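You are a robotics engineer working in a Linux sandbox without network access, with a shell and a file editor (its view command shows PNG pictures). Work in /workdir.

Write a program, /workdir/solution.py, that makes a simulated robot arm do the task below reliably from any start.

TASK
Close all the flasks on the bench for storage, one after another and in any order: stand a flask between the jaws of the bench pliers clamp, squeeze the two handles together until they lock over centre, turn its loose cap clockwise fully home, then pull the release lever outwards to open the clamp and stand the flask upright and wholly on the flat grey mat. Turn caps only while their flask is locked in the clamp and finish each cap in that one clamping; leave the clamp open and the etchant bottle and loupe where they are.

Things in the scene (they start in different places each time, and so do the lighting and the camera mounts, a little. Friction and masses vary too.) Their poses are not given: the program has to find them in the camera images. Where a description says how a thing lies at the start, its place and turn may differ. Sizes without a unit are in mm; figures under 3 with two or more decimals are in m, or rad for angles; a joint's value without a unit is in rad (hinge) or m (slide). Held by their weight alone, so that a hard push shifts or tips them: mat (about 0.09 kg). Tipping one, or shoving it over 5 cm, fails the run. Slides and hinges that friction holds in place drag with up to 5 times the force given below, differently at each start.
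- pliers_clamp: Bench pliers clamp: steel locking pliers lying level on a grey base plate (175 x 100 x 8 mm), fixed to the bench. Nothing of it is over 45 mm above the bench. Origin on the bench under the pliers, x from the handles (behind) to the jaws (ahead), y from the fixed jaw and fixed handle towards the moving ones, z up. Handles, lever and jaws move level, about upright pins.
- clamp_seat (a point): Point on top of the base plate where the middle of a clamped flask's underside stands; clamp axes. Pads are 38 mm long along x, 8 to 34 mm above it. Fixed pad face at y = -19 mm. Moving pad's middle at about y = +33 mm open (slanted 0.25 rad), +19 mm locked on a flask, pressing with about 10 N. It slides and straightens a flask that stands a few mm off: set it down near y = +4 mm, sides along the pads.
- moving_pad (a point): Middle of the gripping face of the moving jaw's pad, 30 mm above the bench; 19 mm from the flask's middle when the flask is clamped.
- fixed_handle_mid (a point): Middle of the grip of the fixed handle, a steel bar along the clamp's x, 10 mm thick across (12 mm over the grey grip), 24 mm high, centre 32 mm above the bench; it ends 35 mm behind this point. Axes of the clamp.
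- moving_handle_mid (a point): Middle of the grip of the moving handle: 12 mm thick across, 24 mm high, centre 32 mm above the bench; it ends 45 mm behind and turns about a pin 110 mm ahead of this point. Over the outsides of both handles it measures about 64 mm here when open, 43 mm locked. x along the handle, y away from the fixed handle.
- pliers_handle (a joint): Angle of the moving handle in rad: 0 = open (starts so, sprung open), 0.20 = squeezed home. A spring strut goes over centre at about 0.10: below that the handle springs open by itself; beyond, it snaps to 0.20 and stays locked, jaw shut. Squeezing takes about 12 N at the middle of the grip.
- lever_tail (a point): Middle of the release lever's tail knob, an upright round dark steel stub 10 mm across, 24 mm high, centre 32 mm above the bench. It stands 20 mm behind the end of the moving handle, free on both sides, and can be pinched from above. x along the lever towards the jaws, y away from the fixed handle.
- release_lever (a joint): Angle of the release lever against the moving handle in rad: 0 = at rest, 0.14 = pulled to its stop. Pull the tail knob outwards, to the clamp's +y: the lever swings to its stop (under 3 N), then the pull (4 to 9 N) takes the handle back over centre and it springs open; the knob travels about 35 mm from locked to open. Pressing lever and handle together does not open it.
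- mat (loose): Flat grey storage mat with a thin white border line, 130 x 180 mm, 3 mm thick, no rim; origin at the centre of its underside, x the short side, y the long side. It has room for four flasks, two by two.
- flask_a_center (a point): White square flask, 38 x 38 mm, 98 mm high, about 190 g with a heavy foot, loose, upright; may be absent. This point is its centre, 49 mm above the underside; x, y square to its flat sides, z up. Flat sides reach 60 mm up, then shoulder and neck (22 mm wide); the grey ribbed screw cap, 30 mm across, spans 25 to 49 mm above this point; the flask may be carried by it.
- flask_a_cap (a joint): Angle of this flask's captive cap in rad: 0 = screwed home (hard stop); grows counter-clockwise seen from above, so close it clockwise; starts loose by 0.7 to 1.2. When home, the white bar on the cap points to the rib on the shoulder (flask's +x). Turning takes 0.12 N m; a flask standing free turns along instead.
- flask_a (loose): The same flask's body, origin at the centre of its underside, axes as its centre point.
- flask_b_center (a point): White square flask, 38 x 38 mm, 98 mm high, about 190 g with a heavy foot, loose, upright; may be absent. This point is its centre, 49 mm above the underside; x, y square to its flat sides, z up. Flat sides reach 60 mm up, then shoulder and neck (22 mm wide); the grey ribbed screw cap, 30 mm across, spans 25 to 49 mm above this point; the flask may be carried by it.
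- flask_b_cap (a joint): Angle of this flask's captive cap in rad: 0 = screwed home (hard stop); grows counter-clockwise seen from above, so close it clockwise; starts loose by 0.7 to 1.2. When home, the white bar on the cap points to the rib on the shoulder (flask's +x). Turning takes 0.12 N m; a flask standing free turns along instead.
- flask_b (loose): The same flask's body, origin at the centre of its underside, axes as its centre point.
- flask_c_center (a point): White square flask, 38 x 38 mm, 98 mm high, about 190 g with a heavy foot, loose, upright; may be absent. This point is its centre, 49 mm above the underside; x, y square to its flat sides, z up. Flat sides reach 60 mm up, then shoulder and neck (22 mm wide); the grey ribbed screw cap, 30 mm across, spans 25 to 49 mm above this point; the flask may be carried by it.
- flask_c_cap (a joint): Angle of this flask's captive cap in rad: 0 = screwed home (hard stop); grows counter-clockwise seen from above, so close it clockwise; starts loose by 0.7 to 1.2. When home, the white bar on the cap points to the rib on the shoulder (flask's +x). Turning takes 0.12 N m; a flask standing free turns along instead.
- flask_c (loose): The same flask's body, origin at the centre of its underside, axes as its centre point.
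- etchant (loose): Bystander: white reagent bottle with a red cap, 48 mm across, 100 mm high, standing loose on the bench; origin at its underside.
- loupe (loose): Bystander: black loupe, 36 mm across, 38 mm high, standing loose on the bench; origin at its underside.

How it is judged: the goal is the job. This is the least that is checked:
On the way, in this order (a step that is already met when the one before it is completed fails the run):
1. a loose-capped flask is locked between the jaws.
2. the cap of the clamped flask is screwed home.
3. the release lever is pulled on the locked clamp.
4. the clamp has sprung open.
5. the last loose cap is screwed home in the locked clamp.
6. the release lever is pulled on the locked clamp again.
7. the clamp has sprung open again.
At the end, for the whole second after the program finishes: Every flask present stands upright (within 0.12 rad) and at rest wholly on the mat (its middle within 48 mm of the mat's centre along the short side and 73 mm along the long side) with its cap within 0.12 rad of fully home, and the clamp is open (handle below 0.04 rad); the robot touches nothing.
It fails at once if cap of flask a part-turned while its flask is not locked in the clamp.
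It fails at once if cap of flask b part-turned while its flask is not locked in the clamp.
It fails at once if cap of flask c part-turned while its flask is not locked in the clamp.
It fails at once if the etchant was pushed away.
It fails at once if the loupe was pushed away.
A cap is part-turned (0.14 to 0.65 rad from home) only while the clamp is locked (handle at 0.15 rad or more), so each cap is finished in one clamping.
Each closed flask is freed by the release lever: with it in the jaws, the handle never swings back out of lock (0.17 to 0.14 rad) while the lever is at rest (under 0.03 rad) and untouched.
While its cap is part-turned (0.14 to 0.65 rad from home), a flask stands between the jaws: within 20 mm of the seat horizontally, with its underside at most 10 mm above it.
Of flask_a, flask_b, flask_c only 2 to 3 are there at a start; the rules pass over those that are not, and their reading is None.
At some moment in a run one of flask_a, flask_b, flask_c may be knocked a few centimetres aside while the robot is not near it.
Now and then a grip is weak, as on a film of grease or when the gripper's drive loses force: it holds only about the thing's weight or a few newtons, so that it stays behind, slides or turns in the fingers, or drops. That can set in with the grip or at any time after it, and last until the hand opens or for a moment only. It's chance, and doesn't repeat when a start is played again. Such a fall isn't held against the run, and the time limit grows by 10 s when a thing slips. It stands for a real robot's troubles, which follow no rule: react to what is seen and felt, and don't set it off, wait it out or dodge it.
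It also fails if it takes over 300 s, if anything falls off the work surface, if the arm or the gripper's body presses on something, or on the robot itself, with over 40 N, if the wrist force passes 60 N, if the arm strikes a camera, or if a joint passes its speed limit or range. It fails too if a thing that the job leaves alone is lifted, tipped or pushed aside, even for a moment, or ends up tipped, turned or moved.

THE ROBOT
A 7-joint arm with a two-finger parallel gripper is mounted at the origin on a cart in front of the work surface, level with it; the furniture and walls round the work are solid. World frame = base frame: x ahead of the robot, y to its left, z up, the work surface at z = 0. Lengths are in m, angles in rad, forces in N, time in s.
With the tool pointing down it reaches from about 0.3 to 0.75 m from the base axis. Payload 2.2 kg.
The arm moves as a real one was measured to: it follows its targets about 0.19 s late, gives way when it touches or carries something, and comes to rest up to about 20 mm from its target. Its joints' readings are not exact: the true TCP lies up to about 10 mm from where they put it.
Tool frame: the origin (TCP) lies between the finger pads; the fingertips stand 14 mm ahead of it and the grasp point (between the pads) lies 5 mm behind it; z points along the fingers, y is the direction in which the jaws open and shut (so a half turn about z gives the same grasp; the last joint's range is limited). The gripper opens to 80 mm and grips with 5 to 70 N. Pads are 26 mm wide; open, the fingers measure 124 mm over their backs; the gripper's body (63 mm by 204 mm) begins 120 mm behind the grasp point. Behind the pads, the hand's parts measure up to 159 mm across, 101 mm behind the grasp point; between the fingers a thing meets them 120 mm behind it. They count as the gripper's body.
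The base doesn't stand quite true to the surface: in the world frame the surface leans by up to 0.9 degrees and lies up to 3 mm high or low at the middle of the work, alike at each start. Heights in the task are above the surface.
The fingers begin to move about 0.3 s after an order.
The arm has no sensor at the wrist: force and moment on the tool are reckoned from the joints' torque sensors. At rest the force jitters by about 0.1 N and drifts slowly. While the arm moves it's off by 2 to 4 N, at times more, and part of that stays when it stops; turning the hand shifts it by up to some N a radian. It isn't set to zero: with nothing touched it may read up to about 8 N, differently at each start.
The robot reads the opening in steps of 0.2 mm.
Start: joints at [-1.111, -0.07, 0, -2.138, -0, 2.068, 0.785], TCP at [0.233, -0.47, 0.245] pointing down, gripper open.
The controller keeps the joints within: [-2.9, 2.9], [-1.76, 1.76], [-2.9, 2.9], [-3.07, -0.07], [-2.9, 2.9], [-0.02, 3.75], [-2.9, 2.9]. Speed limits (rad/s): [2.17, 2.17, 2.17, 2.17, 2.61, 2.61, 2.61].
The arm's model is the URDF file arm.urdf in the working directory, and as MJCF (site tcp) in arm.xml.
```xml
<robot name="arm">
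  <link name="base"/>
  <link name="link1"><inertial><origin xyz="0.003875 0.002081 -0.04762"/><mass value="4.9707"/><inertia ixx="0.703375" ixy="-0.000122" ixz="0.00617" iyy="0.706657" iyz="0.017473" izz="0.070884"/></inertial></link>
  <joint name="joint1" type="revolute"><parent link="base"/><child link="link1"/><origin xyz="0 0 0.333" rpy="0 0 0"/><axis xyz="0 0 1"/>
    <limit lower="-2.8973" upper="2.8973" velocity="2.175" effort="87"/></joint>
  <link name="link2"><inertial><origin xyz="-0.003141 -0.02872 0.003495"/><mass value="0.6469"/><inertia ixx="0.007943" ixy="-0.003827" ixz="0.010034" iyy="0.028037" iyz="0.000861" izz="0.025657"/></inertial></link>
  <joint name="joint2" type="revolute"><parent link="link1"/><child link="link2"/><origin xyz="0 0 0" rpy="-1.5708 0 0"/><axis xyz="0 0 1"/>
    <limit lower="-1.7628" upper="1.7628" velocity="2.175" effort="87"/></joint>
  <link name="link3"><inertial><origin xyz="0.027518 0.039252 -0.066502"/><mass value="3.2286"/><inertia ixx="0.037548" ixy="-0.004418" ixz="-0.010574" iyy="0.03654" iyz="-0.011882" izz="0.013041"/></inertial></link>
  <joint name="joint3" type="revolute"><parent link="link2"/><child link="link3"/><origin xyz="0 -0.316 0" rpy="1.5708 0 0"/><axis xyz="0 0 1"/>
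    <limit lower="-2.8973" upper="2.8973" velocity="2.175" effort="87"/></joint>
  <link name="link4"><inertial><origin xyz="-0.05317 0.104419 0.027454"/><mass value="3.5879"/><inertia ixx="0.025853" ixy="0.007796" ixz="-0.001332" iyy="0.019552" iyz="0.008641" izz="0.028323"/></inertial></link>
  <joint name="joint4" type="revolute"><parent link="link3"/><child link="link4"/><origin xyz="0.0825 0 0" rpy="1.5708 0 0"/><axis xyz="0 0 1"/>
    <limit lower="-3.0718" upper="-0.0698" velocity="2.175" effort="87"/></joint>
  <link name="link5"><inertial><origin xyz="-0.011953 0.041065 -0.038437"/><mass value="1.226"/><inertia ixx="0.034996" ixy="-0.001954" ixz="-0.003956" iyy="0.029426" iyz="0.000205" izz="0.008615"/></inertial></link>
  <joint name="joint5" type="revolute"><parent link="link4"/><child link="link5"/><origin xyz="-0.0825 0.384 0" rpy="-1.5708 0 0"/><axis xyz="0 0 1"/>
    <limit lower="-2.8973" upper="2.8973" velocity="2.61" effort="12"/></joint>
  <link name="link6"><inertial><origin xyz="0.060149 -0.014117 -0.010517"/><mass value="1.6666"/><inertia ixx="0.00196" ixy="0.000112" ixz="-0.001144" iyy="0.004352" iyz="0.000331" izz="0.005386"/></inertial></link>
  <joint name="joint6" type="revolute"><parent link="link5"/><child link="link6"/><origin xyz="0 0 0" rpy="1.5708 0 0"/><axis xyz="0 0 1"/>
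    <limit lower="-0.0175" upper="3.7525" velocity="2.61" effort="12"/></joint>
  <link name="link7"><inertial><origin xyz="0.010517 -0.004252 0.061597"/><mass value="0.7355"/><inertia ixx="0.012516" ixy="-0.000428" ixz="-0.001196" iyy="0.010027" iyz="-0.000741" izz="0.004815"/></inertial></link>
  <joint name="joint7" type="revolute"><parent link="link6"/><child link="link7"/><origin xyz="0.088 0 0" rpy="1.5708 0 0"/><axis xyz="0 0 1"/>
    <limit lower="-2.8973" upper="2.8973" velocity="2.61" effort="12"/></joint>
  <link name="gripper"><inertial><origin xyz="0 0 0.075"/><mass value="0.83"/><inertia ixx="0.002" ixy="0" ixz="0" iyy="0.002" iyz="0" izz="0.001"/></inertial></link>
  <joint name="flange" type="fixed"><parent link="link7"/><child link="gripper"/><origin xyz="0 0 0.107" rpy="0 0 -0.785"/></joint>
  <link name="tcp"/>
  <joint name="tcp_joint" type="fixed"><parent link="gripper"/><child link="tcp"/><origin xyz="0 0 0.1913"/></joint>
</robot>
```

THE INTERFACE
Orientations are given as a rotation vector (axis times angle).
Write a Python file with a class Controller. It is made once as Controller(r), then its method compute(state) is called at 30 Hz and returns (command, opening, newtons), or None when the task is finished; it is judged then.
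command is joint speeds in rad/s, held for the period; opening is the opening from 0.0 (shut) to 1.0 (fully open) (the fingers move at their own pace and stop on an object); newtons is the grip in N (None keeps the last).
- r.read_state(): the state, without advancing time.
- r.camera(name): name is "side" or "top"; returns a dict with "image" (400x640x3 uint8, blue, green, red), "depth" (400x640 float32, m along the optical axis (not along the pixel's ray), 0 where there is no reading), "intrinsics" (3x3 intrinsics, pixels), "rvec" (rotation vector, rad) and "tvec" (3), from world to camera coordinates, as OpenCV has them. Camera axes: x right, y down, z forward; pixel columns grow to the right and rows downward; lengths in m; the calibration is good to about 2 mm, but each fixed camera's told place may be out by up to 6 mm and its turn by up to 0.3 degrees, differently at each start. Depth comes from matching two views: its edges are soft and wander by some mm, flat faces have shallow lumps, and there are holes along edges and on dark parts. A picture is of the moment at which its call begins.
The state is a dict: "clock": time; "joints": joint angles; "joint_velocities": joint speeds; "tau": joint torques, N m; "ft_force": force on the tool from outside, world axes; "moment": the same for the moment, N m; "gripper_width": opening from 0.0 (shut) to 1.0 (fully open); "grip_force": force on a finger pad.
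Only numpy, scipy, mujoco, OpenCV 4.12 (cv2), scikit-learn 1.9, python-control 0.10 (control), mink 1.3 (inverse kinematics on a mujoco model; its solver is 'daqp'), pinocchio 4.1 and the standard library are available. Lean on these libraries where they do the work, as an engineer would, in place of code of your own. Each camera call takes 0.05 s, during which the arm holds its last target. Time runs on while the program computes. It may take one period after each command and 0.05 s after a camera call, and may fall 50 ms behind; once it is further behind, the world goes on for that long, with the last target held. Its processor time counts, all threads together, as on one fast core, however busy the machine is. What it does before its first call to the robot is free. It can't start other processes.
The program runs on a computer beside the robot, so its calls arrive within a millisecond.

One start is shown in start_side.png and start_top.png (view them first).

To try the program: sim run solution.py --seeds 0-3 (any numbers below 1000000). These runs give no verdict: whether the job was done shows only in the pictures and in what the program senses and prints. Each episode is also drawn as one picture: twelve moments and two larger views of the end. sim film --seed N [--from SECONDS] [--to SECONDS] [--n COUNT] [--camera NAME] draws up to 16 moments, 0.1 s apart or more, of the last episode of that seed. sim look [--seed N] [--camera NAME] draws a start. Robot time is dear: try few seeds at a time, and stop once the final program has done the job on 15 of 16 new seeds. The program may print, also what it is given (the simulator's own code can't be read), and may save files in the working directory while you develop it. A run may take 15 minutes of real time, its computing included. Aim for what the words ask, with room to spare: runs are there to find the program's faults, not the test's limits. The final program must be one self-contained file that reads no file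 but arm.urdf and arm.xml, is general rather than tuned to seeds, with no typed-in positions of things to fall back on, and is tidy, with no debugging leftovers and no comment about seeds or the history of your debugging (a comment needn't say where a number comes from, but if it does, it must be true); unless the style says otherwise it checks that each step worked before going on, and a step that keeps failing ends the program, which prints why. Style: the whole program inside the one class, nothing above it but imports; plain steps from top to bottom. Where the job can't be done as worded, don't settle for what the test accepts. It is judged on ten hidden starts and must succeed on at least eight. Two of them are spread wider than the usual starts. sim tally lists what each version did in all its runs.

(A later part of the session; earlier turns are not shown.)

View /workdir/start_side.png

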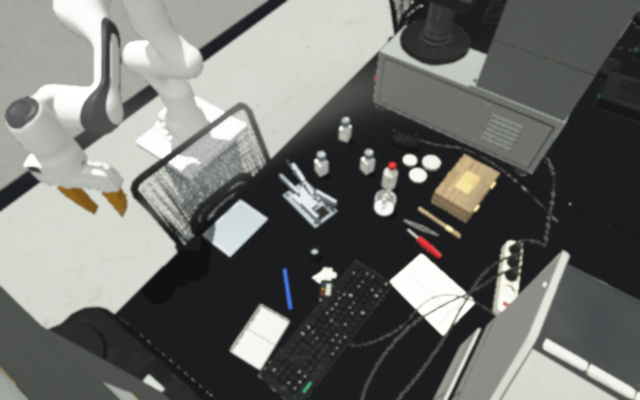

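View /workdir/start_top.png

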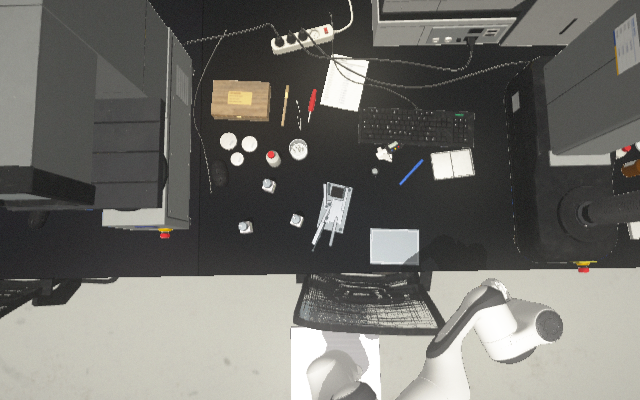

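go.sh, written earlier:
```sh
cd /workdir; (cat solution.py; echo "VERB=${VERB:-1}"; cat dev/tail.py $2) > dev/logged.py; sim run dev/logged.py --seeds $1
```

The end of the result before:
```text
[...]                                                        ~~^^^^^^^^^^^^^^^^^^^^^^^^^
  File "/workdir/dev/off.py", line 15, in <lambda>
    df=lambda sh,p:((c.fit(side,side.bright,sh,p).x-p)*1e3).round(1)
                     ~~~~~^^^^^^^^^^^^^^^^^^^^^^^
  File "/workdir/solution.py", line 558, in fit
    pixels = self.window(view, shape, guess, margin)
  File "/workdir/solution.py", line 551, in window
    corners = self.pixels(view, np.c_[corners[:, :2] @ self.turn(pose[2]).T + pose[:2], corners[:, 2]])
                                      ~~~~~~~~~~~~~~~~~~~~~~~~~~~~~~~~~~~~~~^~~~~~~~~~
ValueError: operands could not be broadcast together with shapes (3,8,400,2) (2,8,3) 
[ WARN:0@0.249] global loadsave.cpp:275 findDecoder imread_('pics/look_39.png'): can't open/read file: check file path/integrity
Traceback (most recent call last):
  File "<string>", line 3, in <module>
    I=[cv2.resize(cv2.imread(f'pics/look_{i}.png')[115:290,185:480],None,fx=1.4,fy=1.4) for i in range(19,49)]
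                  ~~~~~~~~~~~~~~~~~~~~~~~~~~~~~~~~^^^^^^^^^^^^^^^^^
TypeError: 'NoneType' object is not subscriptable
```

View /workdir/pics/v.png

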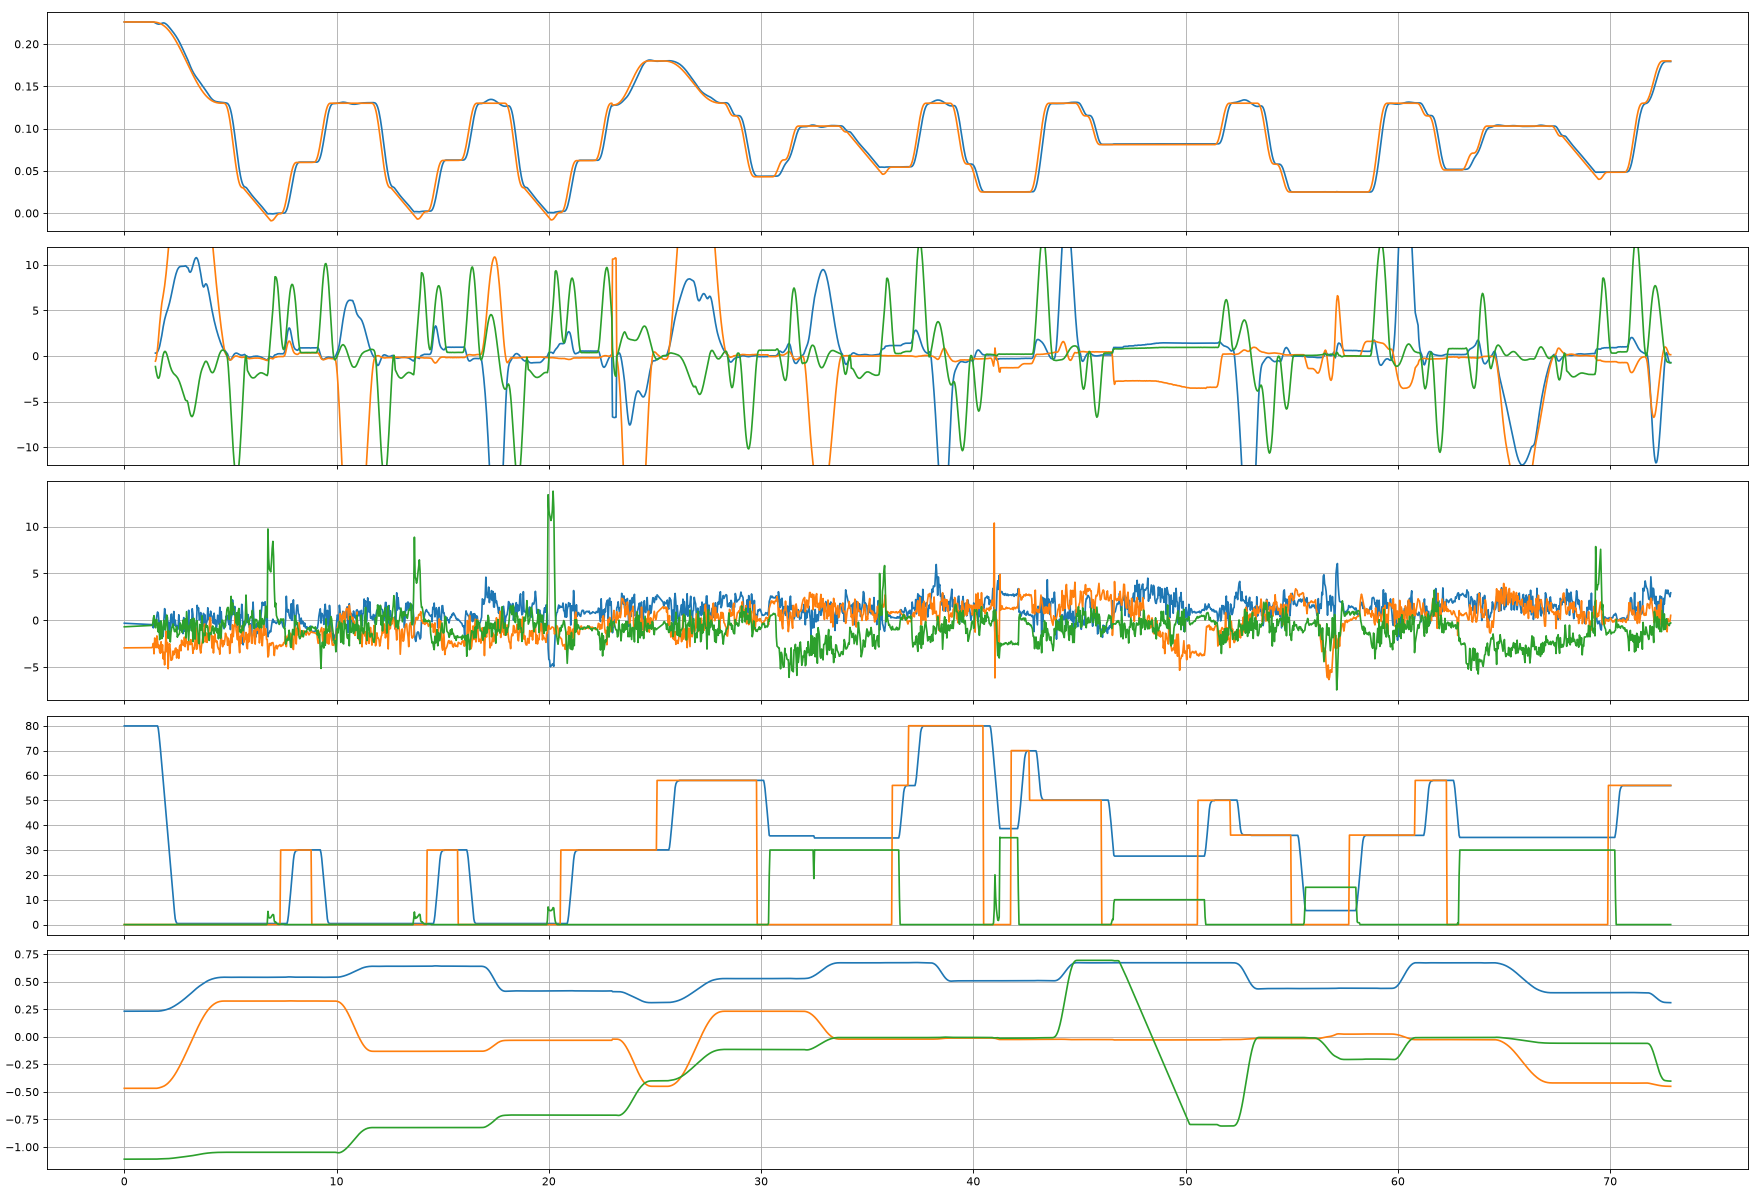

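```bash
cd /workdir; sed -i 's/side,side.bright,sh/side,sh/' dev/off.py; python3 dev/off.py | awk '{print $1,$2,$(NF-1),$NF}' | tr '\n' ';'; ls -tr pics | grep look | tr '\n' ' '; python3 -c "
import cv2,numpy as np
I=[cv2.resize(cv2.imread(f'pics/look_{i}.png')[115:290,185:480],None,fx=1.4,fy=1.4) for i in range(9,39)]
for i,m in enumerate(I):cv2.putText(m,str(19+i),(5,20),0,.7,(0,255,255),2)
cv2.imwrite('pics/v.png',np.vstack([np.hstack(I[k:k+5]) for k in range(0,30,5)]))"
```

View /workdir/pics/v.png

```text
0 1.1 1 True;1 1.1 1 True;2 1.1 1 True;3 1.1 1 True;4 1.1 1 True;5 1.0 1 True;6 1.1 1 True;7 1.3 1 True;8 1.1 1 True;9 1.2 1 True;10 1.1 1 True;11 1.3 1 True;look_1.png look_2.png look_3.png look_4.png look_5.png look_6.png look_7.png look_8.png look_9.png look_10.png look_11.png look_12.png look_13.png look_14.png look_15.png look_16.png look_17.png look_18.png look_19.png look_20.png look_21.png look_22.png look_23.png look_24.png look_25.png look_26.png look_27.png look_28.png look_29.png look_30.png look_31.png look_32.png look_33.png look_34.png look_35.png look_36.png look_37.png look_38.png
```

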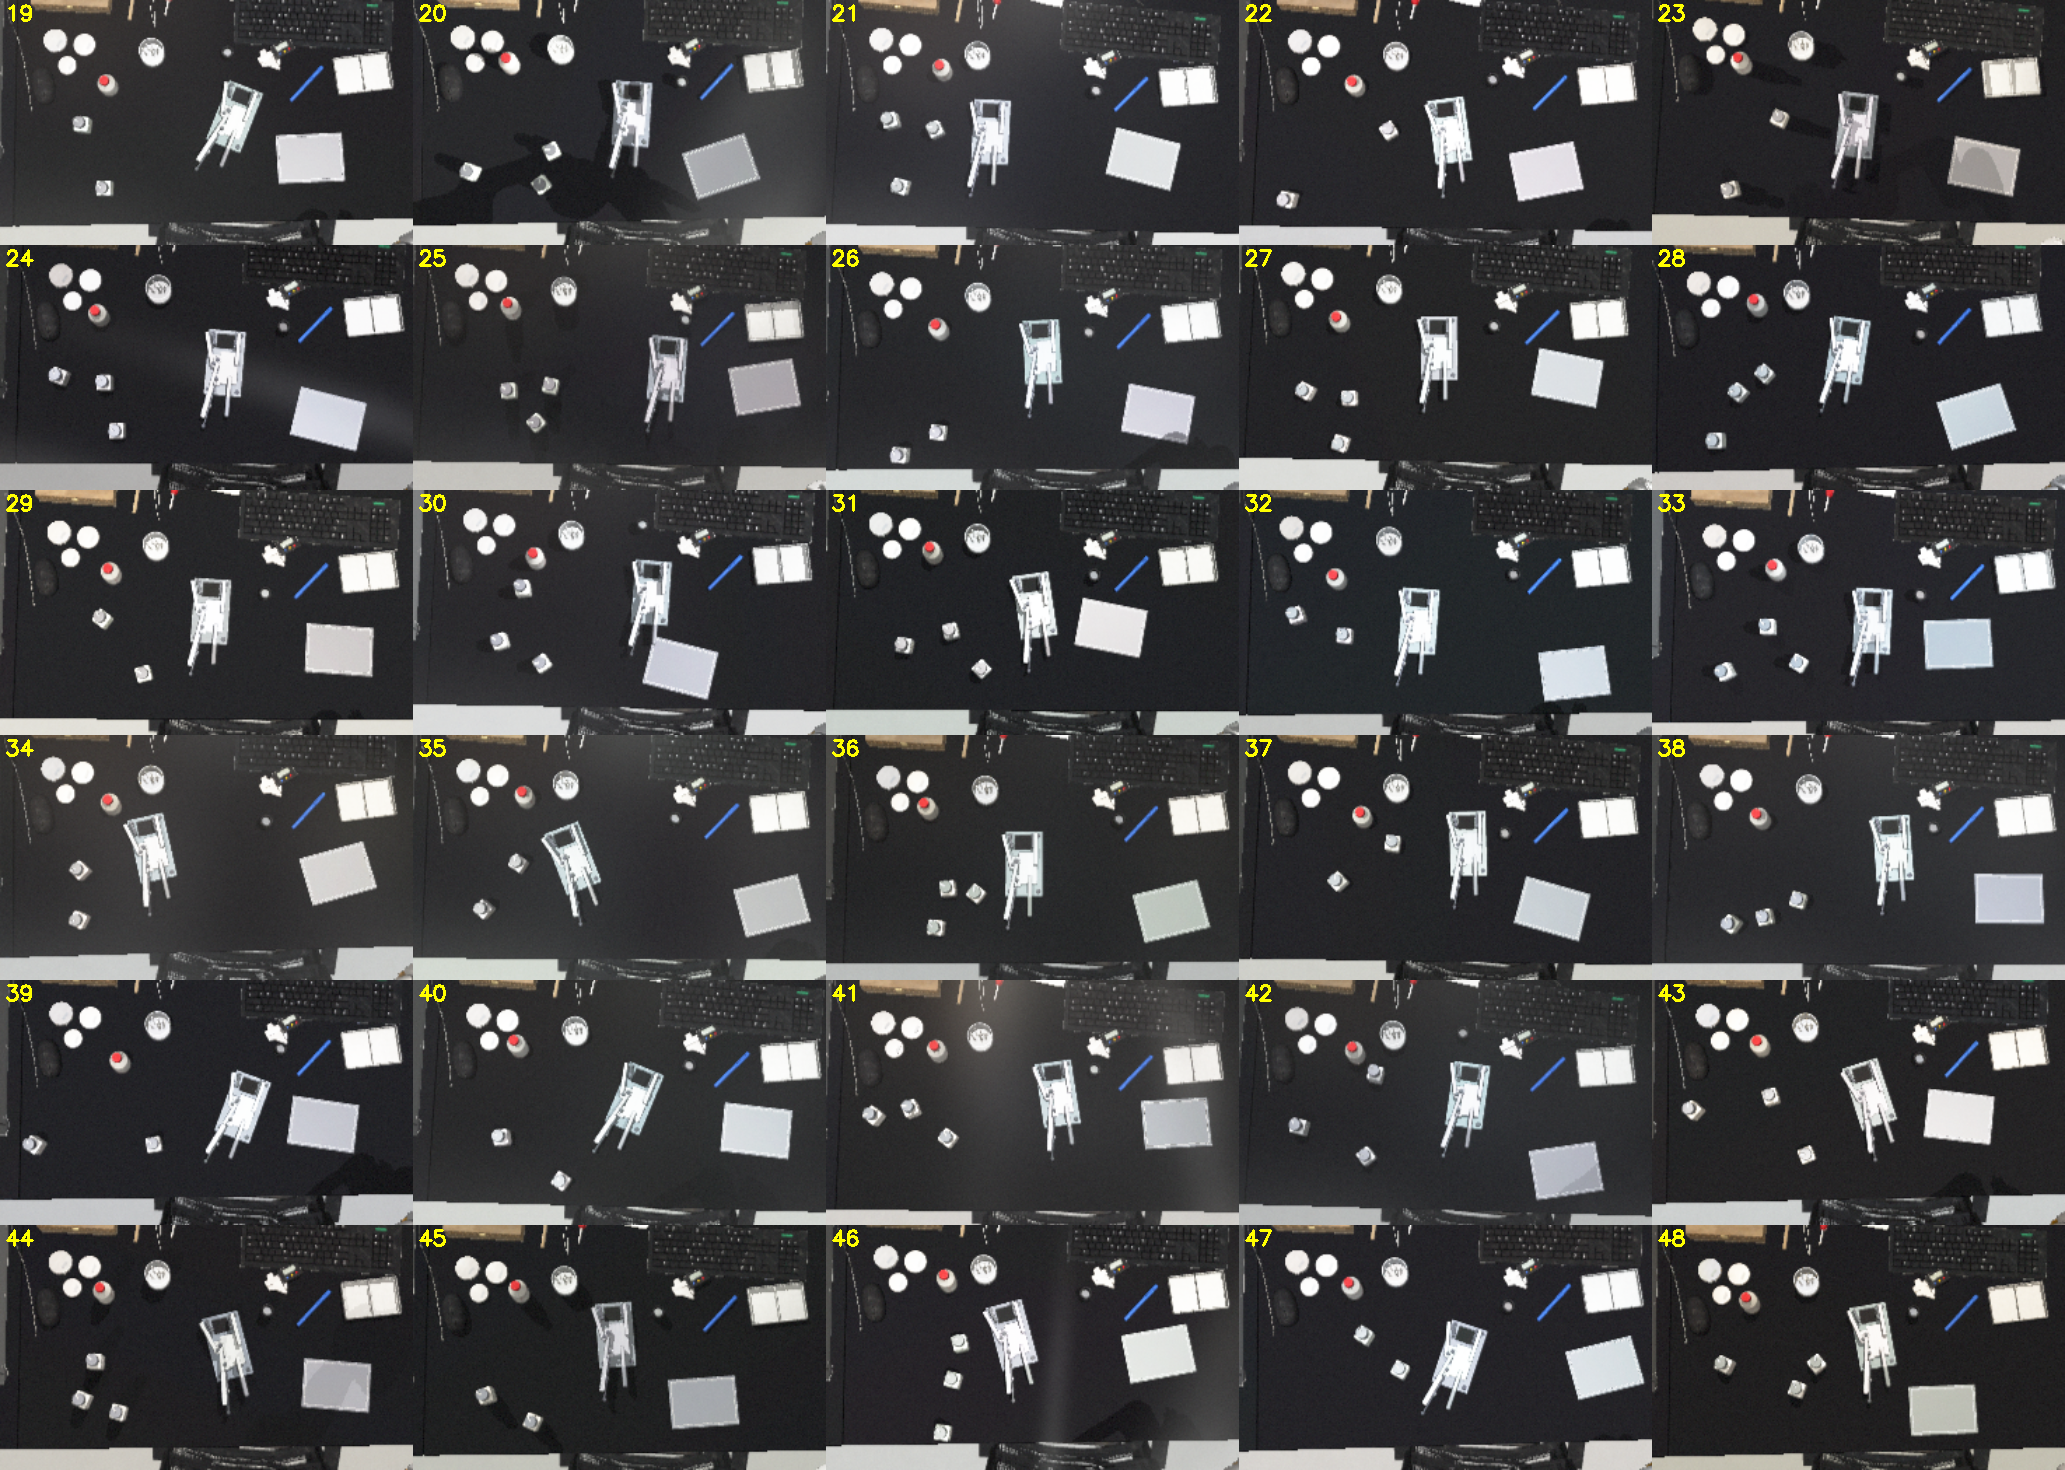

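```bash
cd /workdir; PYTHONPATH=dev python3 - <<'E'
from ed import Ed
e=Ed()
e.rep('''        grey -= np.median(grey[near])
''','''        bench = np.median(grey[near])
        glare = cv2.morphologyEx(cv2.blur(grey, (3, 3)), cv2.MORPH_OPEN, np.ones((51, 51)))
        grey -= np.clip(glare, bench, bench + 50)
''')
e.rep("dark=grey < 25","dark=grey < 30")
e.rep("ndimage.label(top.near & ~top.dark & (height > 0.06), np","ndimage.label(top.near & (height > 0.06), np")
e.rep("or points[:, 2].max() > 0.16:","or points[:, 2].max() > 0.16 or top.dark[blob].mean() > 0.7:")
e.rep('''        room = np.ones(len(places))
''','''        handles = [self.on_clamp(point, 0)[:2] for point in (self.HANDLES_LOCKED, self.KNOB_LOCKED)]
        room = np.minimum(0.7 + 0.3 * cdist(places, handles).min(1) / 0.12, 1)
''')
e.rep("/ (0.062, 0.08)","/ (0.058, 0.08)")
e.rep('''"""The place well inside the mat, farthest from the jaws, that leaves room for flask and fingers."""''','''"""A place well inside the mat: clear of the other flasks, away from the handles, far from the jaws."""''')
e.save()
E
rm data/[rp]*.pkl; for s in 20,30,41,46; do bash dev/go.sh $s > /tmp/o; done; grep -vE 'w (34|13)\.' /tmp/o
```

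```text
seed 20: ran (168.65 s, 0.5 s of it while the program computed)
  peaks (forces smoothed over 0.04 s; joint_speed as a share of its limit): {'wrist_N': 13.76, 'joint_speed': 0.63}
  printed:
       0.0 s  found the clamp, the mat and 3 flasks
    log 64686
    cal [ 0.501  0.237  0.06  -0.983] [6.5 6.1] 0.3
    cal [ 0.641 -0.18   0.06  -0.798] [ 2.4 -0.2] 2.7
    cal [ 0.424 -0.064  0.06  -0.712] [4.  3.9] 2.3
      24.3 s     survey moved [0. 0.] [0. 0.] [-0. -0.] mat [ 0. -0. -1.] on mat 
      35.5 s     letgo at [59.2  2.5] z 51.4 w 38.7 F 30.0 [-0.3 -3.7 -0.3]
      41.1 s     letgo at [-105.3    0.8] z 25.0 w 42.7 F 35.0 [ 1.5 -2.7 -2.8]
      42.0 s  clamp locked
      49.6 s     letgo at [58.6 -0.2] z 81.5 w 31.2 F 45.0 [0.2 0.3 2.3]
      50.5 s  cap home after 1.20 rad
      57.5 s  clamp open
      68.4 s     letgo at [-135.7 -298.6] z 47.3 w 38.7 F 29.9 [-0.9 -3.4  0.3]
      71.3 s     survey moved [0. 0.] [ 0. -0.] [ 0. -0.] mat [ 0.  0. -1.] on mat [-28. -47.]
      83.0 s     letgo at [59.3  2.6] z 51.6 w 38.7 F 30.0 [-0.1 -3.7 -1.4]
      88.7 s     letgo at [-105.3    0.8] z 25.0 w 42.7 F 35.0 [ 2.9 -3.5 -3.6]
      89.5 s  clamp locked
      96.7 s     letgo at [58.6 -0.5] z 81.5 w 31.2 F 45.0 [ 0.6 -1.1  1.4]
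      97.5 s  cap home after 1.04 rad
     104.5 s  clamp open
     115.1 s     letgo at [-168.5 -213.1] z 48.7 w 37.8 F 27.6 [ 0.1 -3.9 -1.4]
     118.1 s     survey moved [0. 0.] [-0.  0.] [0. 0.] mat [ 0. -0. -1.] on mat [-28. -46.] [-28.  45.]
     131.4 s     letgo at [59.2  2.8] z 51.5 w 38.3 F 30.0 [ 0.8 -1.9 -0.8]
     137.1 s     letgo at [-105.3    0.8] z 25.1 w 42.1 F 34.9 [ 1.5 -4.4 -3.5]
     137.9 s  clamp locked
     144.9 s     letgo at [58.8 -0.1] z 81.6 w 29.3 F 45.0 [ 0.1 -1.8  0.5]
     145.7 s  cap home after 0.98 rad
     152.8 s  clamp open
     164.0 s     letgo at [ -81.4 -278. ] z 47.4 w 38.3 F 29.9 [ 0.5 -3.6  0.5]
     167.1 s     survey moved [0. 0.] [0. 0.] [0. 0.] mat [-0. -0. -2.] on mat [-28. -46.] [ 30. -47.] [-28.  45.]
     167.1 s  all flasks are closed and on the mat, and the clamp is open
seed 30: ran (170.87 s, 0.59 s of it while the program computed)
  peaks (forces smoothed over 0.04 s; joint_speed as a share of its limit): {'wrist_N': 13.6, 'joint_speed': 0.7}
  printed:
       0.0 s  found the clamp, the mat and 3 flasks
    log 84005
    cal [ 0.549  0.212  0.06  -1.031] [8.5 0.4] 0.4
    cal [ 0.685 -0.     0.06  -1.042] [ 6.3 -2.1] 1.6
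    cal [ 0.424 -0.028  0.06  -0.766] [6.8 0.7] 2.0
      24.1 s     survey moved [ 0. -0.] [0. 0.] [0. 0.] mat [ 0.  0. -0.] on mat 
      36.5 s     letgo at [59.2  2.5] z 53.2 w 38.1 F 30.0 [ 0.2 -2.7  2.3]
      42.1 s     letgo at [-106.1    1.1] z 25.2 w 42.1 F 34.9 [ 1.5 -2.1  0.1]
      42.9 s  clamp locked
      51.1 s     letgo at [58.8 -0.2] z 81.5 w 29.3 F 45.0 [-0.7 -1.4  2.3]
      51.9 s  cap home after 1.39 rad
      59.0 s  clamp open
      69.9 s     letgo at [-233.5 -131.4] z 46.6 w 38.3 F 29.9 [ 1.  -1.2  0.5]
      72.9 s     survey moved [0. 0.] [-0.  0.] [ 0. -0.] mat [ 0. -0. -0.] on mat [-27. -47.]
      85.0 s     letgo at [59.3  2.5] z 51.9 w 38.1 F 30.0 [-0.3 -2.   1.1]
      90.6 s     letgo at [-105.6    1.1] z 25.1 w 42.1 F 34.9 [ 2.6 -2.4 -1.1]
      91.4 s  clamp locked
      99.5 s     letgo at [58.7 -0.1] z 81.4 w 29.3 F 45.0 [-1.3 -1.3  3.3]
     100.3 s  cap home after 1.37 rad
     107.4 s  clamp open
     118.1 s     letgo at [-176.6 -141.5] z 46.5 w 38.3 F 29.9 [ 0.3 -2.4  0.8]
     121.1 s     survey moved [0. 0.] [ 0. -0.] [0. 0.] mat [-0. -0.  0.] on mat [-27. -47.] [ 31. -46.]
     134.2 s     letgo at [59.1  2.6] z 51.6 w 38.3 F 30.0 [ 0.5 -2.6  0.4]
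     139.8 s     letgo at [-106.1    1. ] z 25.3 w 42.1 F 34.9 [ 0.3 -3.5  0.7]
     140.6 s  clamp locked
     147.6 s     letgo at [58.8 -0.7] z 81.5 w 29.3 F 45.0 [-2.1 -1.3  3.5]
     148.4 s  cap home after 0.97 rad
     155.5 s  clamp open
     166.1 s     letgo at [-220.8  -63.2] z 46.3 w 38.3 F 29.9 [-0.4 -2.3  1.5]
     169.3 s     survey moved [0. 0.] [0. 0.] [0. 0.] mat [-0. -0.  1.] on mat [-27. -47.] [-27.  23.] [ 31. -46.]
     169.3 s  all flasks are closed and on the mat, and the clamp is open
seed 41: ran (174.15 s, 0.6 s of it while the program computed)
  peaks (forces smoothed over 0.04 s; joint_speed as a share of its limit): {'wrist_N': 11.98, 'joint_speed': 0.67}
  printed:
       0.0 s  found the clamp, the mat and 3 flasks
    log 40683
    cal [ 0.513  0.305  0.06  -1.014] [ 9.8 -4.6] 0.0
    cal [ 0.673  0.028  0.06  -1.001] [ 8.  -8.8] 1.4
    cal [ 0.453 -0.132  0.06  -0.643] [ 5.6 -7.9] 2.5
      24.1 s     survey moved [0. 0.] [0. 0.] [0. 0.] mat [-0. -0. -0.] on mat 
      36.0 s     letgo at [58.8  2.5] z 54.2 w 37.9 F 30.0 [-1.6 -0.5  1.8]
      41.6 s     letgo at [-106.1    1.7] z 25.0 w 42.1 F 34.9 [0.4 1.5 0.8]
      42.4 s  clamp locked
      49.6 s     letgo at [59.4  0.2] z 81.5 w 29.3 F 45.0 [-1.5  1.8  2.5]
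      50.4 s  cap home after 1.03 rad
      57.4 s  clamp open
      68.7 s     letgo at [-159.9 -346.5] z 48.2 w 38.3 F 29.9 [-2.3 -0.9  2.9]
      71.7 s     survey moved [ 0. -0.] [-0. -0.] [0. 0.] mat [ 0. -0.  0.] on mat [-28. -46.]
      84.5 s     letgo at [58.8  2.4] z 51.4 w 38.3 F 30.0 [ 0.3 -0.2  1. ]
      90.2 s     letgo at [-106.     1.8] z 24.9 w 42.1 F 34.9 [0.2 0.5 0.4]
      91.0 s  clamp locked
      99.1 s     letgo at [58.1 -0.3] z 81.2 w 29.3 F 45.0 [-1.5  1.6  3.5]
      99.9 s  cap home after 1.37 rad
     107.0 s  clamp open
     118.0 s     letgo at [-102.3 -352.3] z 48.4 w 38.3 F 29.9 [ 0.6 -1.   0.9]
     121.8 s     survey moved [0. 0.] [-0.  0.] [0. 0.] mat [-0. -0. -1.] on mat [ 30. -46.] [-28. -46.]
     135.6 s     letgo at [59.3  2.5] z 51.9 w 38.3 F 30.0 [-1.5 -1.3  1. ]
     141.2 s     letgo at [-106.1    1.8] z 24.9 w 42.1 F 34.9 [-0.8 -0.6  0.2]
     142.0 s  clamp locked
     150.1 s     letgo at [59.9  1.9] z 81.5 w 29.3 F 45.0 [-3.4  1.2  4.2]
     150.8 s  cap home after 1.33 rad
     157.9 s  clamp open
     169.5 s     letgo at [-151.6 -255.4] z 49.4 w 38.1 F 30.0 [-0.9 -0.4  0.3]
     172.6 s     survey moved [0. 0.] [0. 0.] [0. 0.] mat [ 0. -0.  0.] on mat [ 30. -46.] [-29.  46.] [-28. -46.]
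     172.6 s  all flasks are closed and on the mat, and the clamp is open
seed 46: ran (169.02 s, 0.57 s of it while the program computed)
  peaks (forces smoothed over 0.04 s; joint_speed as a share of its limit): {'wrist_N': 12.38, 'joint_speed': 0.7}
  printed:
       0.0 s  found the clamp, the mat and 3 flasks
    log 22669
    cal [ 0.457  0.273  0.06  -0.969] [0.9 3. ] 0.2
    cal [ 0.709 -0.044  0.06  -1.013] [-1.4 -1.5] 2.0
    cal [ 0.444 -0.016  0.06  -0.764] [-1.2  1.2] 1.8
      24.6 s     survey moved [0. 0.] [0. 0.] [0. 0.] mat [0. 0. 0.] on mat 
      35.6 s     letgo at [58.9  2.5] z 51.3 w 38.7 F 30.0 [ 0.1 -2.5  1. ]
      41.2 s     letgo at [-105.8    0.3] z 24.9 w 42.9 F 34.9 [ 2.4  0.1 -2. ]
      42.0 s  clamp locked
      49.5 s     letgo at [58.9 -1.8] z 81.6 w 31.2 F 45.0 [-0.2 -1.8  2.7]
      50.4 s  cap home after 1.13 rad
      57.4 s  clamp open
      69.1 s     letgo at [-186.7 -406.7] z 48.4 w 38.7 F 29.9 [ 1.3 -2.2  0.9]
      72.2 s     survey moved [50. -7.] [0. 0.] [0. 0.] mat [ 0. -0. -2.] on mat [ 20. -61.]
      83.3 s     letgo at [59.   2.4] z 51.4 w 38.7 F 30.0 [-0.  -3.   1.7]
      89.0 s     letgo at [-105.6    0.4] z 24.9 w 42.9 F 34.9 [ 2.9 -1.6 -1.6]
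      89.8 s  clamp locked
      97.5 s     letgo at [59.3 -1.2] z 81.7 w 31.2 F 45.0 [ 0.7 -2.7  0.4]
      98.4 s  cap home after 1.24 rad
     105.4 s  clamp open
     116.7 s     letgo at [-180.  -338.4] z 47.7 w 38.7 F 29.9 [-0.1 -1.7  0.7]
     119.8 s     survey moved [-0.  3.] [0. 0.] [-0.  0.] mat [ 0. -0.  0.] on mat [ 21. -58.] [-28.  23.]
     131.8 s     letgo at [59.1  2.7] z 51.5 w 38.7 F 30.0 [ 1.1 -1.5  0.8]
     137.4 s     letgo at [-105.8    0.3] z 24.9 w 42.9 F 34.9 [ 1.7 -2.2 -0.6]
     138.2 s  clamp locked
     145.2 s     letgo at [59.1 -2. ] z 81.6 w 31.2 F 45.0 [ 0.3 -1.1  1.1]
     146.1 s  cap home after 0.98 rad
     153.1 s  clamp open
     164.2 s     letgo at [-122.4 -344. ] z 47.8 w 38.7 F 29.9 [ 0.1 -2.4  0.9]
     167.4 s     survey moved [ 0. -2.] [0. 0.] [0. 0.] mat [-0.  0.  1.] on mat [ 20. -60.] [-28.  23.] [30. 23.]
     167.4 s  all flasks are closed and on the mat, and the clamp is open
seed 20 drawn, picture: /workdir/pics/film_41_20.png
seed 30 drawn, picture: /workdir/pics/film_41_30.png
seed 41 drawn, picture: /workdir/pics/film_41_41.png
seed 46 drawn, picture: /workdir/pics/film_41_46.png
4 run
```

```bash
cd /workdir; PYTHONPATH=dev python3 - <<'E'
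from ed import Ed
e=Ed()
e.rep("(0.058, -0.002)","(0.058, -0.001)");e.rep("(0.058, 0.0025)","(0.058, 0.003)")
e.fn('place_on_mat','''
    def place_on_mat(self, flask):
        """A place well inside the mat: clear of the other flasks, away from the handles, far from the jaws."""
        others = np.array([other.pose[:2] for other in self.flasks if other is not flask])
        handles = [self.on_clamp(point, 0)[:2] for point in (self.HANDLES_LOCKED, self.KNOB_LOCKED)]
        options = []
        for x, y, turn in product((-0.029, 0, 0.029), (-0.056, -0.046, -0.023, 0, 0.023, 0.046, 0.056), (0, np.pi / 2)):
            spot = self.mat[:2] + self.turn(self.mat[2]) @ (x, y)
            yaw = self.easy_yaw((*spot, self.mat[2] + turn))
            between = (np.abs((others - spot) @ self.turn(yaw)) / (0.058, 0.08)).max(1).min()  # more where the fingers go
            room = min(1, between, 0.7 + 2.5 * cdist([spot], handles).min())
            far = np.linalg.norm(spot - self.on_clamp(self.SEAT, 0)[:2])
            options.append((room + 0.5 * far - 0.03 * turn - 0.04 * (abs(y) > 0.05), (*spot, self.MAT_TOP, yaw)))
        return np.array(max(options)[1])
''')
e.rep("from types import","from itertools import product\nfrom types import")
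e.rep("self.on_mat(flask.pose, 0.034)","self.on_mat(flask.pose, 0.032)")
e.rep('''            flask = self.next_flask()
            if flask is None:
''','''            if self.next_flask() is None:  # see that they also stay where they are
                yield from self.wait(2)
                yield from self.survey()
            flask = self.next_flask()
            if flask is None:
''')
e.save()
E
cat > dev/edge.py <<'E'
    pn=0;n=0;left=0;fired=-1;place=None
    def place_on_mat(s,f):
        s.pn+=1;bad={1:(0,.003,.5),2:(.055,-.05,.6),4:(.01,.095,-.35)}.get(s.pn)
        if bad is None:return super().place_on_mat(f)
        s.say(f'BAD PLACE {bad}');return np.array([*(s.mat[:2]+s.turn(s.mat[2])@bad[:2]),.003,s.mat[2]+bad[2]])
    def carry(s,f,place):
        s.n+=1;s.place=place
        r=yield from super().carry(f,place);s.place=None;return r
    def tick(s,firm=True):
        for v,o,n in super().tick(firm):
            if s.place is not None and s.n==1 and s.fired<0 and s.state['grip_force']>20 and np.linalg.norm(s.goal[:2]-s.place[:2])<(.09 if s.k%2 else .10):s.fired=1;s.left=13;s.say('DROP')
            if s.left>0:s.left-=1;o=.0395/.08
            yield v,o,n
E
VERB=0 bash dev/go.sh 16,17,42,39 dev/edge.py | grep -vE ' cal |clamp (locked|open)$'
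```

```text
seed 16: ran (251.1 s, 0.62 s of it while the program computed)
  peaks (forces smoothed over 0.04 s; joint_speed as a share of its limit): {'wrist_N': 19.46, 'joint_speed': 0.74}
  printed:
       0.0 s  found the clamp, the mat and 3 flasks
    log 93773
      24.1 s     survey moved [0. 0.] [ 0. -0.] [0. 0.] mat [ 0.  0. -0.] on mat 
      31.7 s  DROP
      32.2 s  the flask slipped on the way
      37.5 s     survey moved [-0. -0.] [  8. -35.] [ 0. -0.] mat [0. 0. 0.] on mat 
      37.5 s  righting a flask that leans on a jaw
      46.8 s     survey moved [0. 0.] [ 9. 39.] [-0.  0.] mat [-0. -0. -0.] on mat 
      46.8 s  righting a flask that leans on a jaw
      56.4 s     survey moved [0. 0.] [-1.  9.] [0. 0.] mat [0. 0. 0.] on mat 
      80.7 s  cap home after 1.11 rad
      87.8 s  BAD PLACE (0, 0.003, 0.5)
     101.7 s     survey moved [-0. -0.] [0. 0.] [-0. -0.] mat [-0.  0.  0.] on mat [1. 2.]
     127.6 s  cap home after 1.12 rad
     134.6 s  BAD PLACE (0.055, -0.05, 0.6)
     149.3 s     survey moved [0. 0.] [0. 0.] [-0.  1.] mat [0. 0. 4.] on mat [1. 2.] [ 55. -50.]
     176.3 s  cap home after 1.12 rad
     201.0 s     survey moved [0. 0.] [0. 0.] [-0.  1.] mat [ 0. -0.  3.] on mat [-29. -56.] [1. 3.] [ 55. -49.]
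     201.0 s  BAD PLACE (0.01, 0.095, -0.35)
     224.9 s     survey moved [0. 0.] [0. 0.] [1. 6.] mat [-0.  1. -4.] on mat [-28. -57.] [1. 2.] [13. 99.]
     247.2 s     survey moved [0. 0.] [0. 0.] [0. 0.] mat [ 0. -1.  0.] on mat [-28. -56.] [1. 3.] [-29.  56.]
     249.5 s     survey moved [0. 0.] [0. 0.] [0. 0.] mat [0. 0. 0.] on mat [-28. -56.] [1. 3.] [-29.  56.]
     249.5 s  all flasks are closed and on the mat, and the clamp is open
seed 17: ran (213.79 s, 0.54 s of it while the program computed)
  peaks (forces smoothed over 0.04 s; joint_speed as a share of its limit): {'wrist_N': 13.57, 'joint_speed': 0.74}
  printed:
       0.0 s  found the clamp, the mat and 3 flasks
    log 46232
      25.0 s     survey moved [-0. -0.] [0. 0.] [-0.  0.] mat [ 0.  0. -0.] on mat 
      33.3 s  DROP
      33.8 s  the flask slipped on the way
      39.4 s     survey moved [0. 0.] [8. 5.] [ 0. -0.] mat [0. 0. 0.] on mat 
      64.0 s  cap home after 1.34 rad
      71.1 s  BAD PLACE (0, 0.003, 0.5)
      84.7 s     survey moved [-0. -0.] [0. 0.] [-0.  0.] mat [-0. -0.  0.] on mat [1. 2.]
     111.2 s  cap home after 0.99 rad
     118.2 s  BAD PLACE (0.055, -0.05, 0.6)
     132.3 s     survey moved [ 6. -1.] [0. 0.] [0. 0.] mat [0. 0. 3.] on mat [ 61. -52.] [1. 2.]
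     148.3 s     survey moved [0. 0.] [0. 0.] [ 0. -0.] mat [-0. -0. -3.] on mat [-28. -57.] [1. 2.]
     175.5 s  cap home after 1.13 rad
     182.6 s  BAD PLACE (0.01, 0.095, -0.35)
     196.2 s     survey moved [0. 0.] [0. 0.] [1. 6.] mat [-0.  0.  1.] on mat [-28. -57.] [1. 2.] [ 14. 100.]
     209.9 s     survey moved [0. 0.] [0. 0.] [0. 0.] mat [ 0. -0. -2.] on mat [-28. -57.] [1. 2.] [-28.  55.]
     212.2 s     survey moved [0. 0.] [0. 0.] [0. 0.] mat [-0.  0. -0.] on mat [-28. -57.] [1. 2.] [-28.  55.]
     212.2 s  all flasks are closed and on the mat, and the clamp is open
seed 42: ran (232.4 s, 0.62 s of it while the program computed)
  peaks (forces smoothed over 0.04 s; joint_speed as a share of its limit): {'wrist_N': 12.12, 'joint_speed': 0.73}
  printed:
       0.0 s  found the clamp, the mat and 3 flasks
    log 4304
      24.4 s     survey moved [-0.  0.] [ 0. -0.] [0. 0.] mat [ 0.  0. -0.] on mat 
      32.7 s  DROP
      33.2 s  the flask slipped on the way
      38.4 s     survey moved [ 22. -41.] [0. 0.] [ 45. -34.] mat [-0.  0. -0.] on mat 
      38.4 s  righting a flask that leans on a jaw
      47.6 s     survey moved [11.  3.] [-0. -0.] [-0. -0.] mat [ 0. -0.  0.] on mat 
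      71.1 s  cap home after 0.91 rad
      78.1 s  BAD PLACE (0, 0.003, 0.5)
      92.0 s     survey moved [0. 0.] [-0. -0.] [0. 0.] mat [-0.  0.  0.] on mat [1. 3.]
     118.7 s  cap home after 1.35 rad
     125.8 s  BAD PLACE (0.055, -0.05, 0.6)
     139.9 s     survey moved [0. 0.] [-0. -0.] [ 2. -2.] mat [0. 0. 6.] on mat [0. 3.] [ 57. -54.]
     162.1 s     survey moved [0. 0.] [-0.  0.] [0. 0.] mat [-0. -0. -2.] on mat [1. 3.] [-28. -57.]
     189.9 s  cap home after 1.00 rad
     196.9 s  BAD PLACE (0.01, 0.095, -0.35)
     210.8 s     survey moved [0. 0.] [0. 9.] [0. 0.] mat [-0.  1.  1.] on mat [1. 2.] [ 13. 102.] [-28. -57.]
     228.5 s     survey moved [0. 0.] [0. 0.] [0. 0.] mat [ 0. -0. -4.] on mat [0. 3.] [-29.  55.] [-28. -57.]
     230.8 s     survey moved [0. 0.] [0. 0.] [0. 0.] mat [ 0. -0.  0.] on mat [0. 3.] [-29.  55.] [-28. -57.]
     230.8 s  all flasks are closed and on the mat, and the clamp is open
seed 39: ran (173.99 s, 0.47 s of it while the program computed)
  peaks (forces smoothed over 0.04 s; joint_speed as a share of its limit): {'wrist_N': 23.18, 'joint_speed': 0.59}
  printed:
       0.0 s  found the clamp, the mat and 2 flasks
    log 35786
      24.1 s     survey moved [0. 0.] [0. 0.] mat [0. 0. 3.] on mat 
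      32.0 s  DROP
      32.5 s  the flask slipped on the way
      37.5 s     survey moved [-27.  -6.] [0. 0.] mat [ 0.  0. -0.] on mat 
      42.4 s  no hold on the flask (fingers 44 mm apart)
      46.0 s     survey moved [21.  8.] [-0.  0.] mat [ 0. -0.  0.] on mat 
      70.2 s  cap home after 1.10 rad
      77.3 s  BAD PLACE (0, 0.003, 0.5)
      91.2 s     survey moved [0. 0.] [ 0. -0.] mat [-0. -0.  0.] on mat [1. 3.]
      98.5 s  no hold on the flask (fingers 62 mm apart)
     103.5 s     survey moved [0. 0.] [-0. -0.] mat [ 0.  0. -0.] on mat [1. 2.]
     110.8 s  no hold on the flask (fingers 62 mm apart)
     115.7 s     survey moved [0. 0.] [0. 0.] mat [0. 0. 0.] on mat [1. 2.]
     123.1 s  no hold on the flask (fingers 62 mm apart)
     128.0 s     survey moved [0. 0.] [-0.  0.] mat [-0.  0. -0.] on mat [1. 2.]
     135.3 s  no hold on the flask (fingers 62 mm apart)
     140.2 s     survey moved [0. 0.] [0. 0.] mat [ 0. -0.  0.] on mat [1. 2.]
     147.6 s  no hold on the flask (fingers 62 mm apart)
     152.5 s     survey moved [0. 0.] [-0.  0.] mat [ 0. -0. -0.] on mat [1. 2.]
     159.8 s  no hold on the flask (fingers 62 mm apart)
     164.7 s     survey moved [0. 0.] [-0. -0.] mat [-0.  0.  0.] on mat [1. 2.]
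     172.1 s  no hold on the flask (fingers 62 mm apart)
    Stopped: the flasks keep slipping or ending up in the wrong place
seed 16 drawn, picture: /workdir/pics/film_45_16.png
seed 17 drawn, picture: /workdir/pics/film_45_17.png
seed 39 drawn, picture: /workdir/pics/film_45_39.png
seed 42 drawn, picture: /workdir/pics/film_45_42.png
4 run
```

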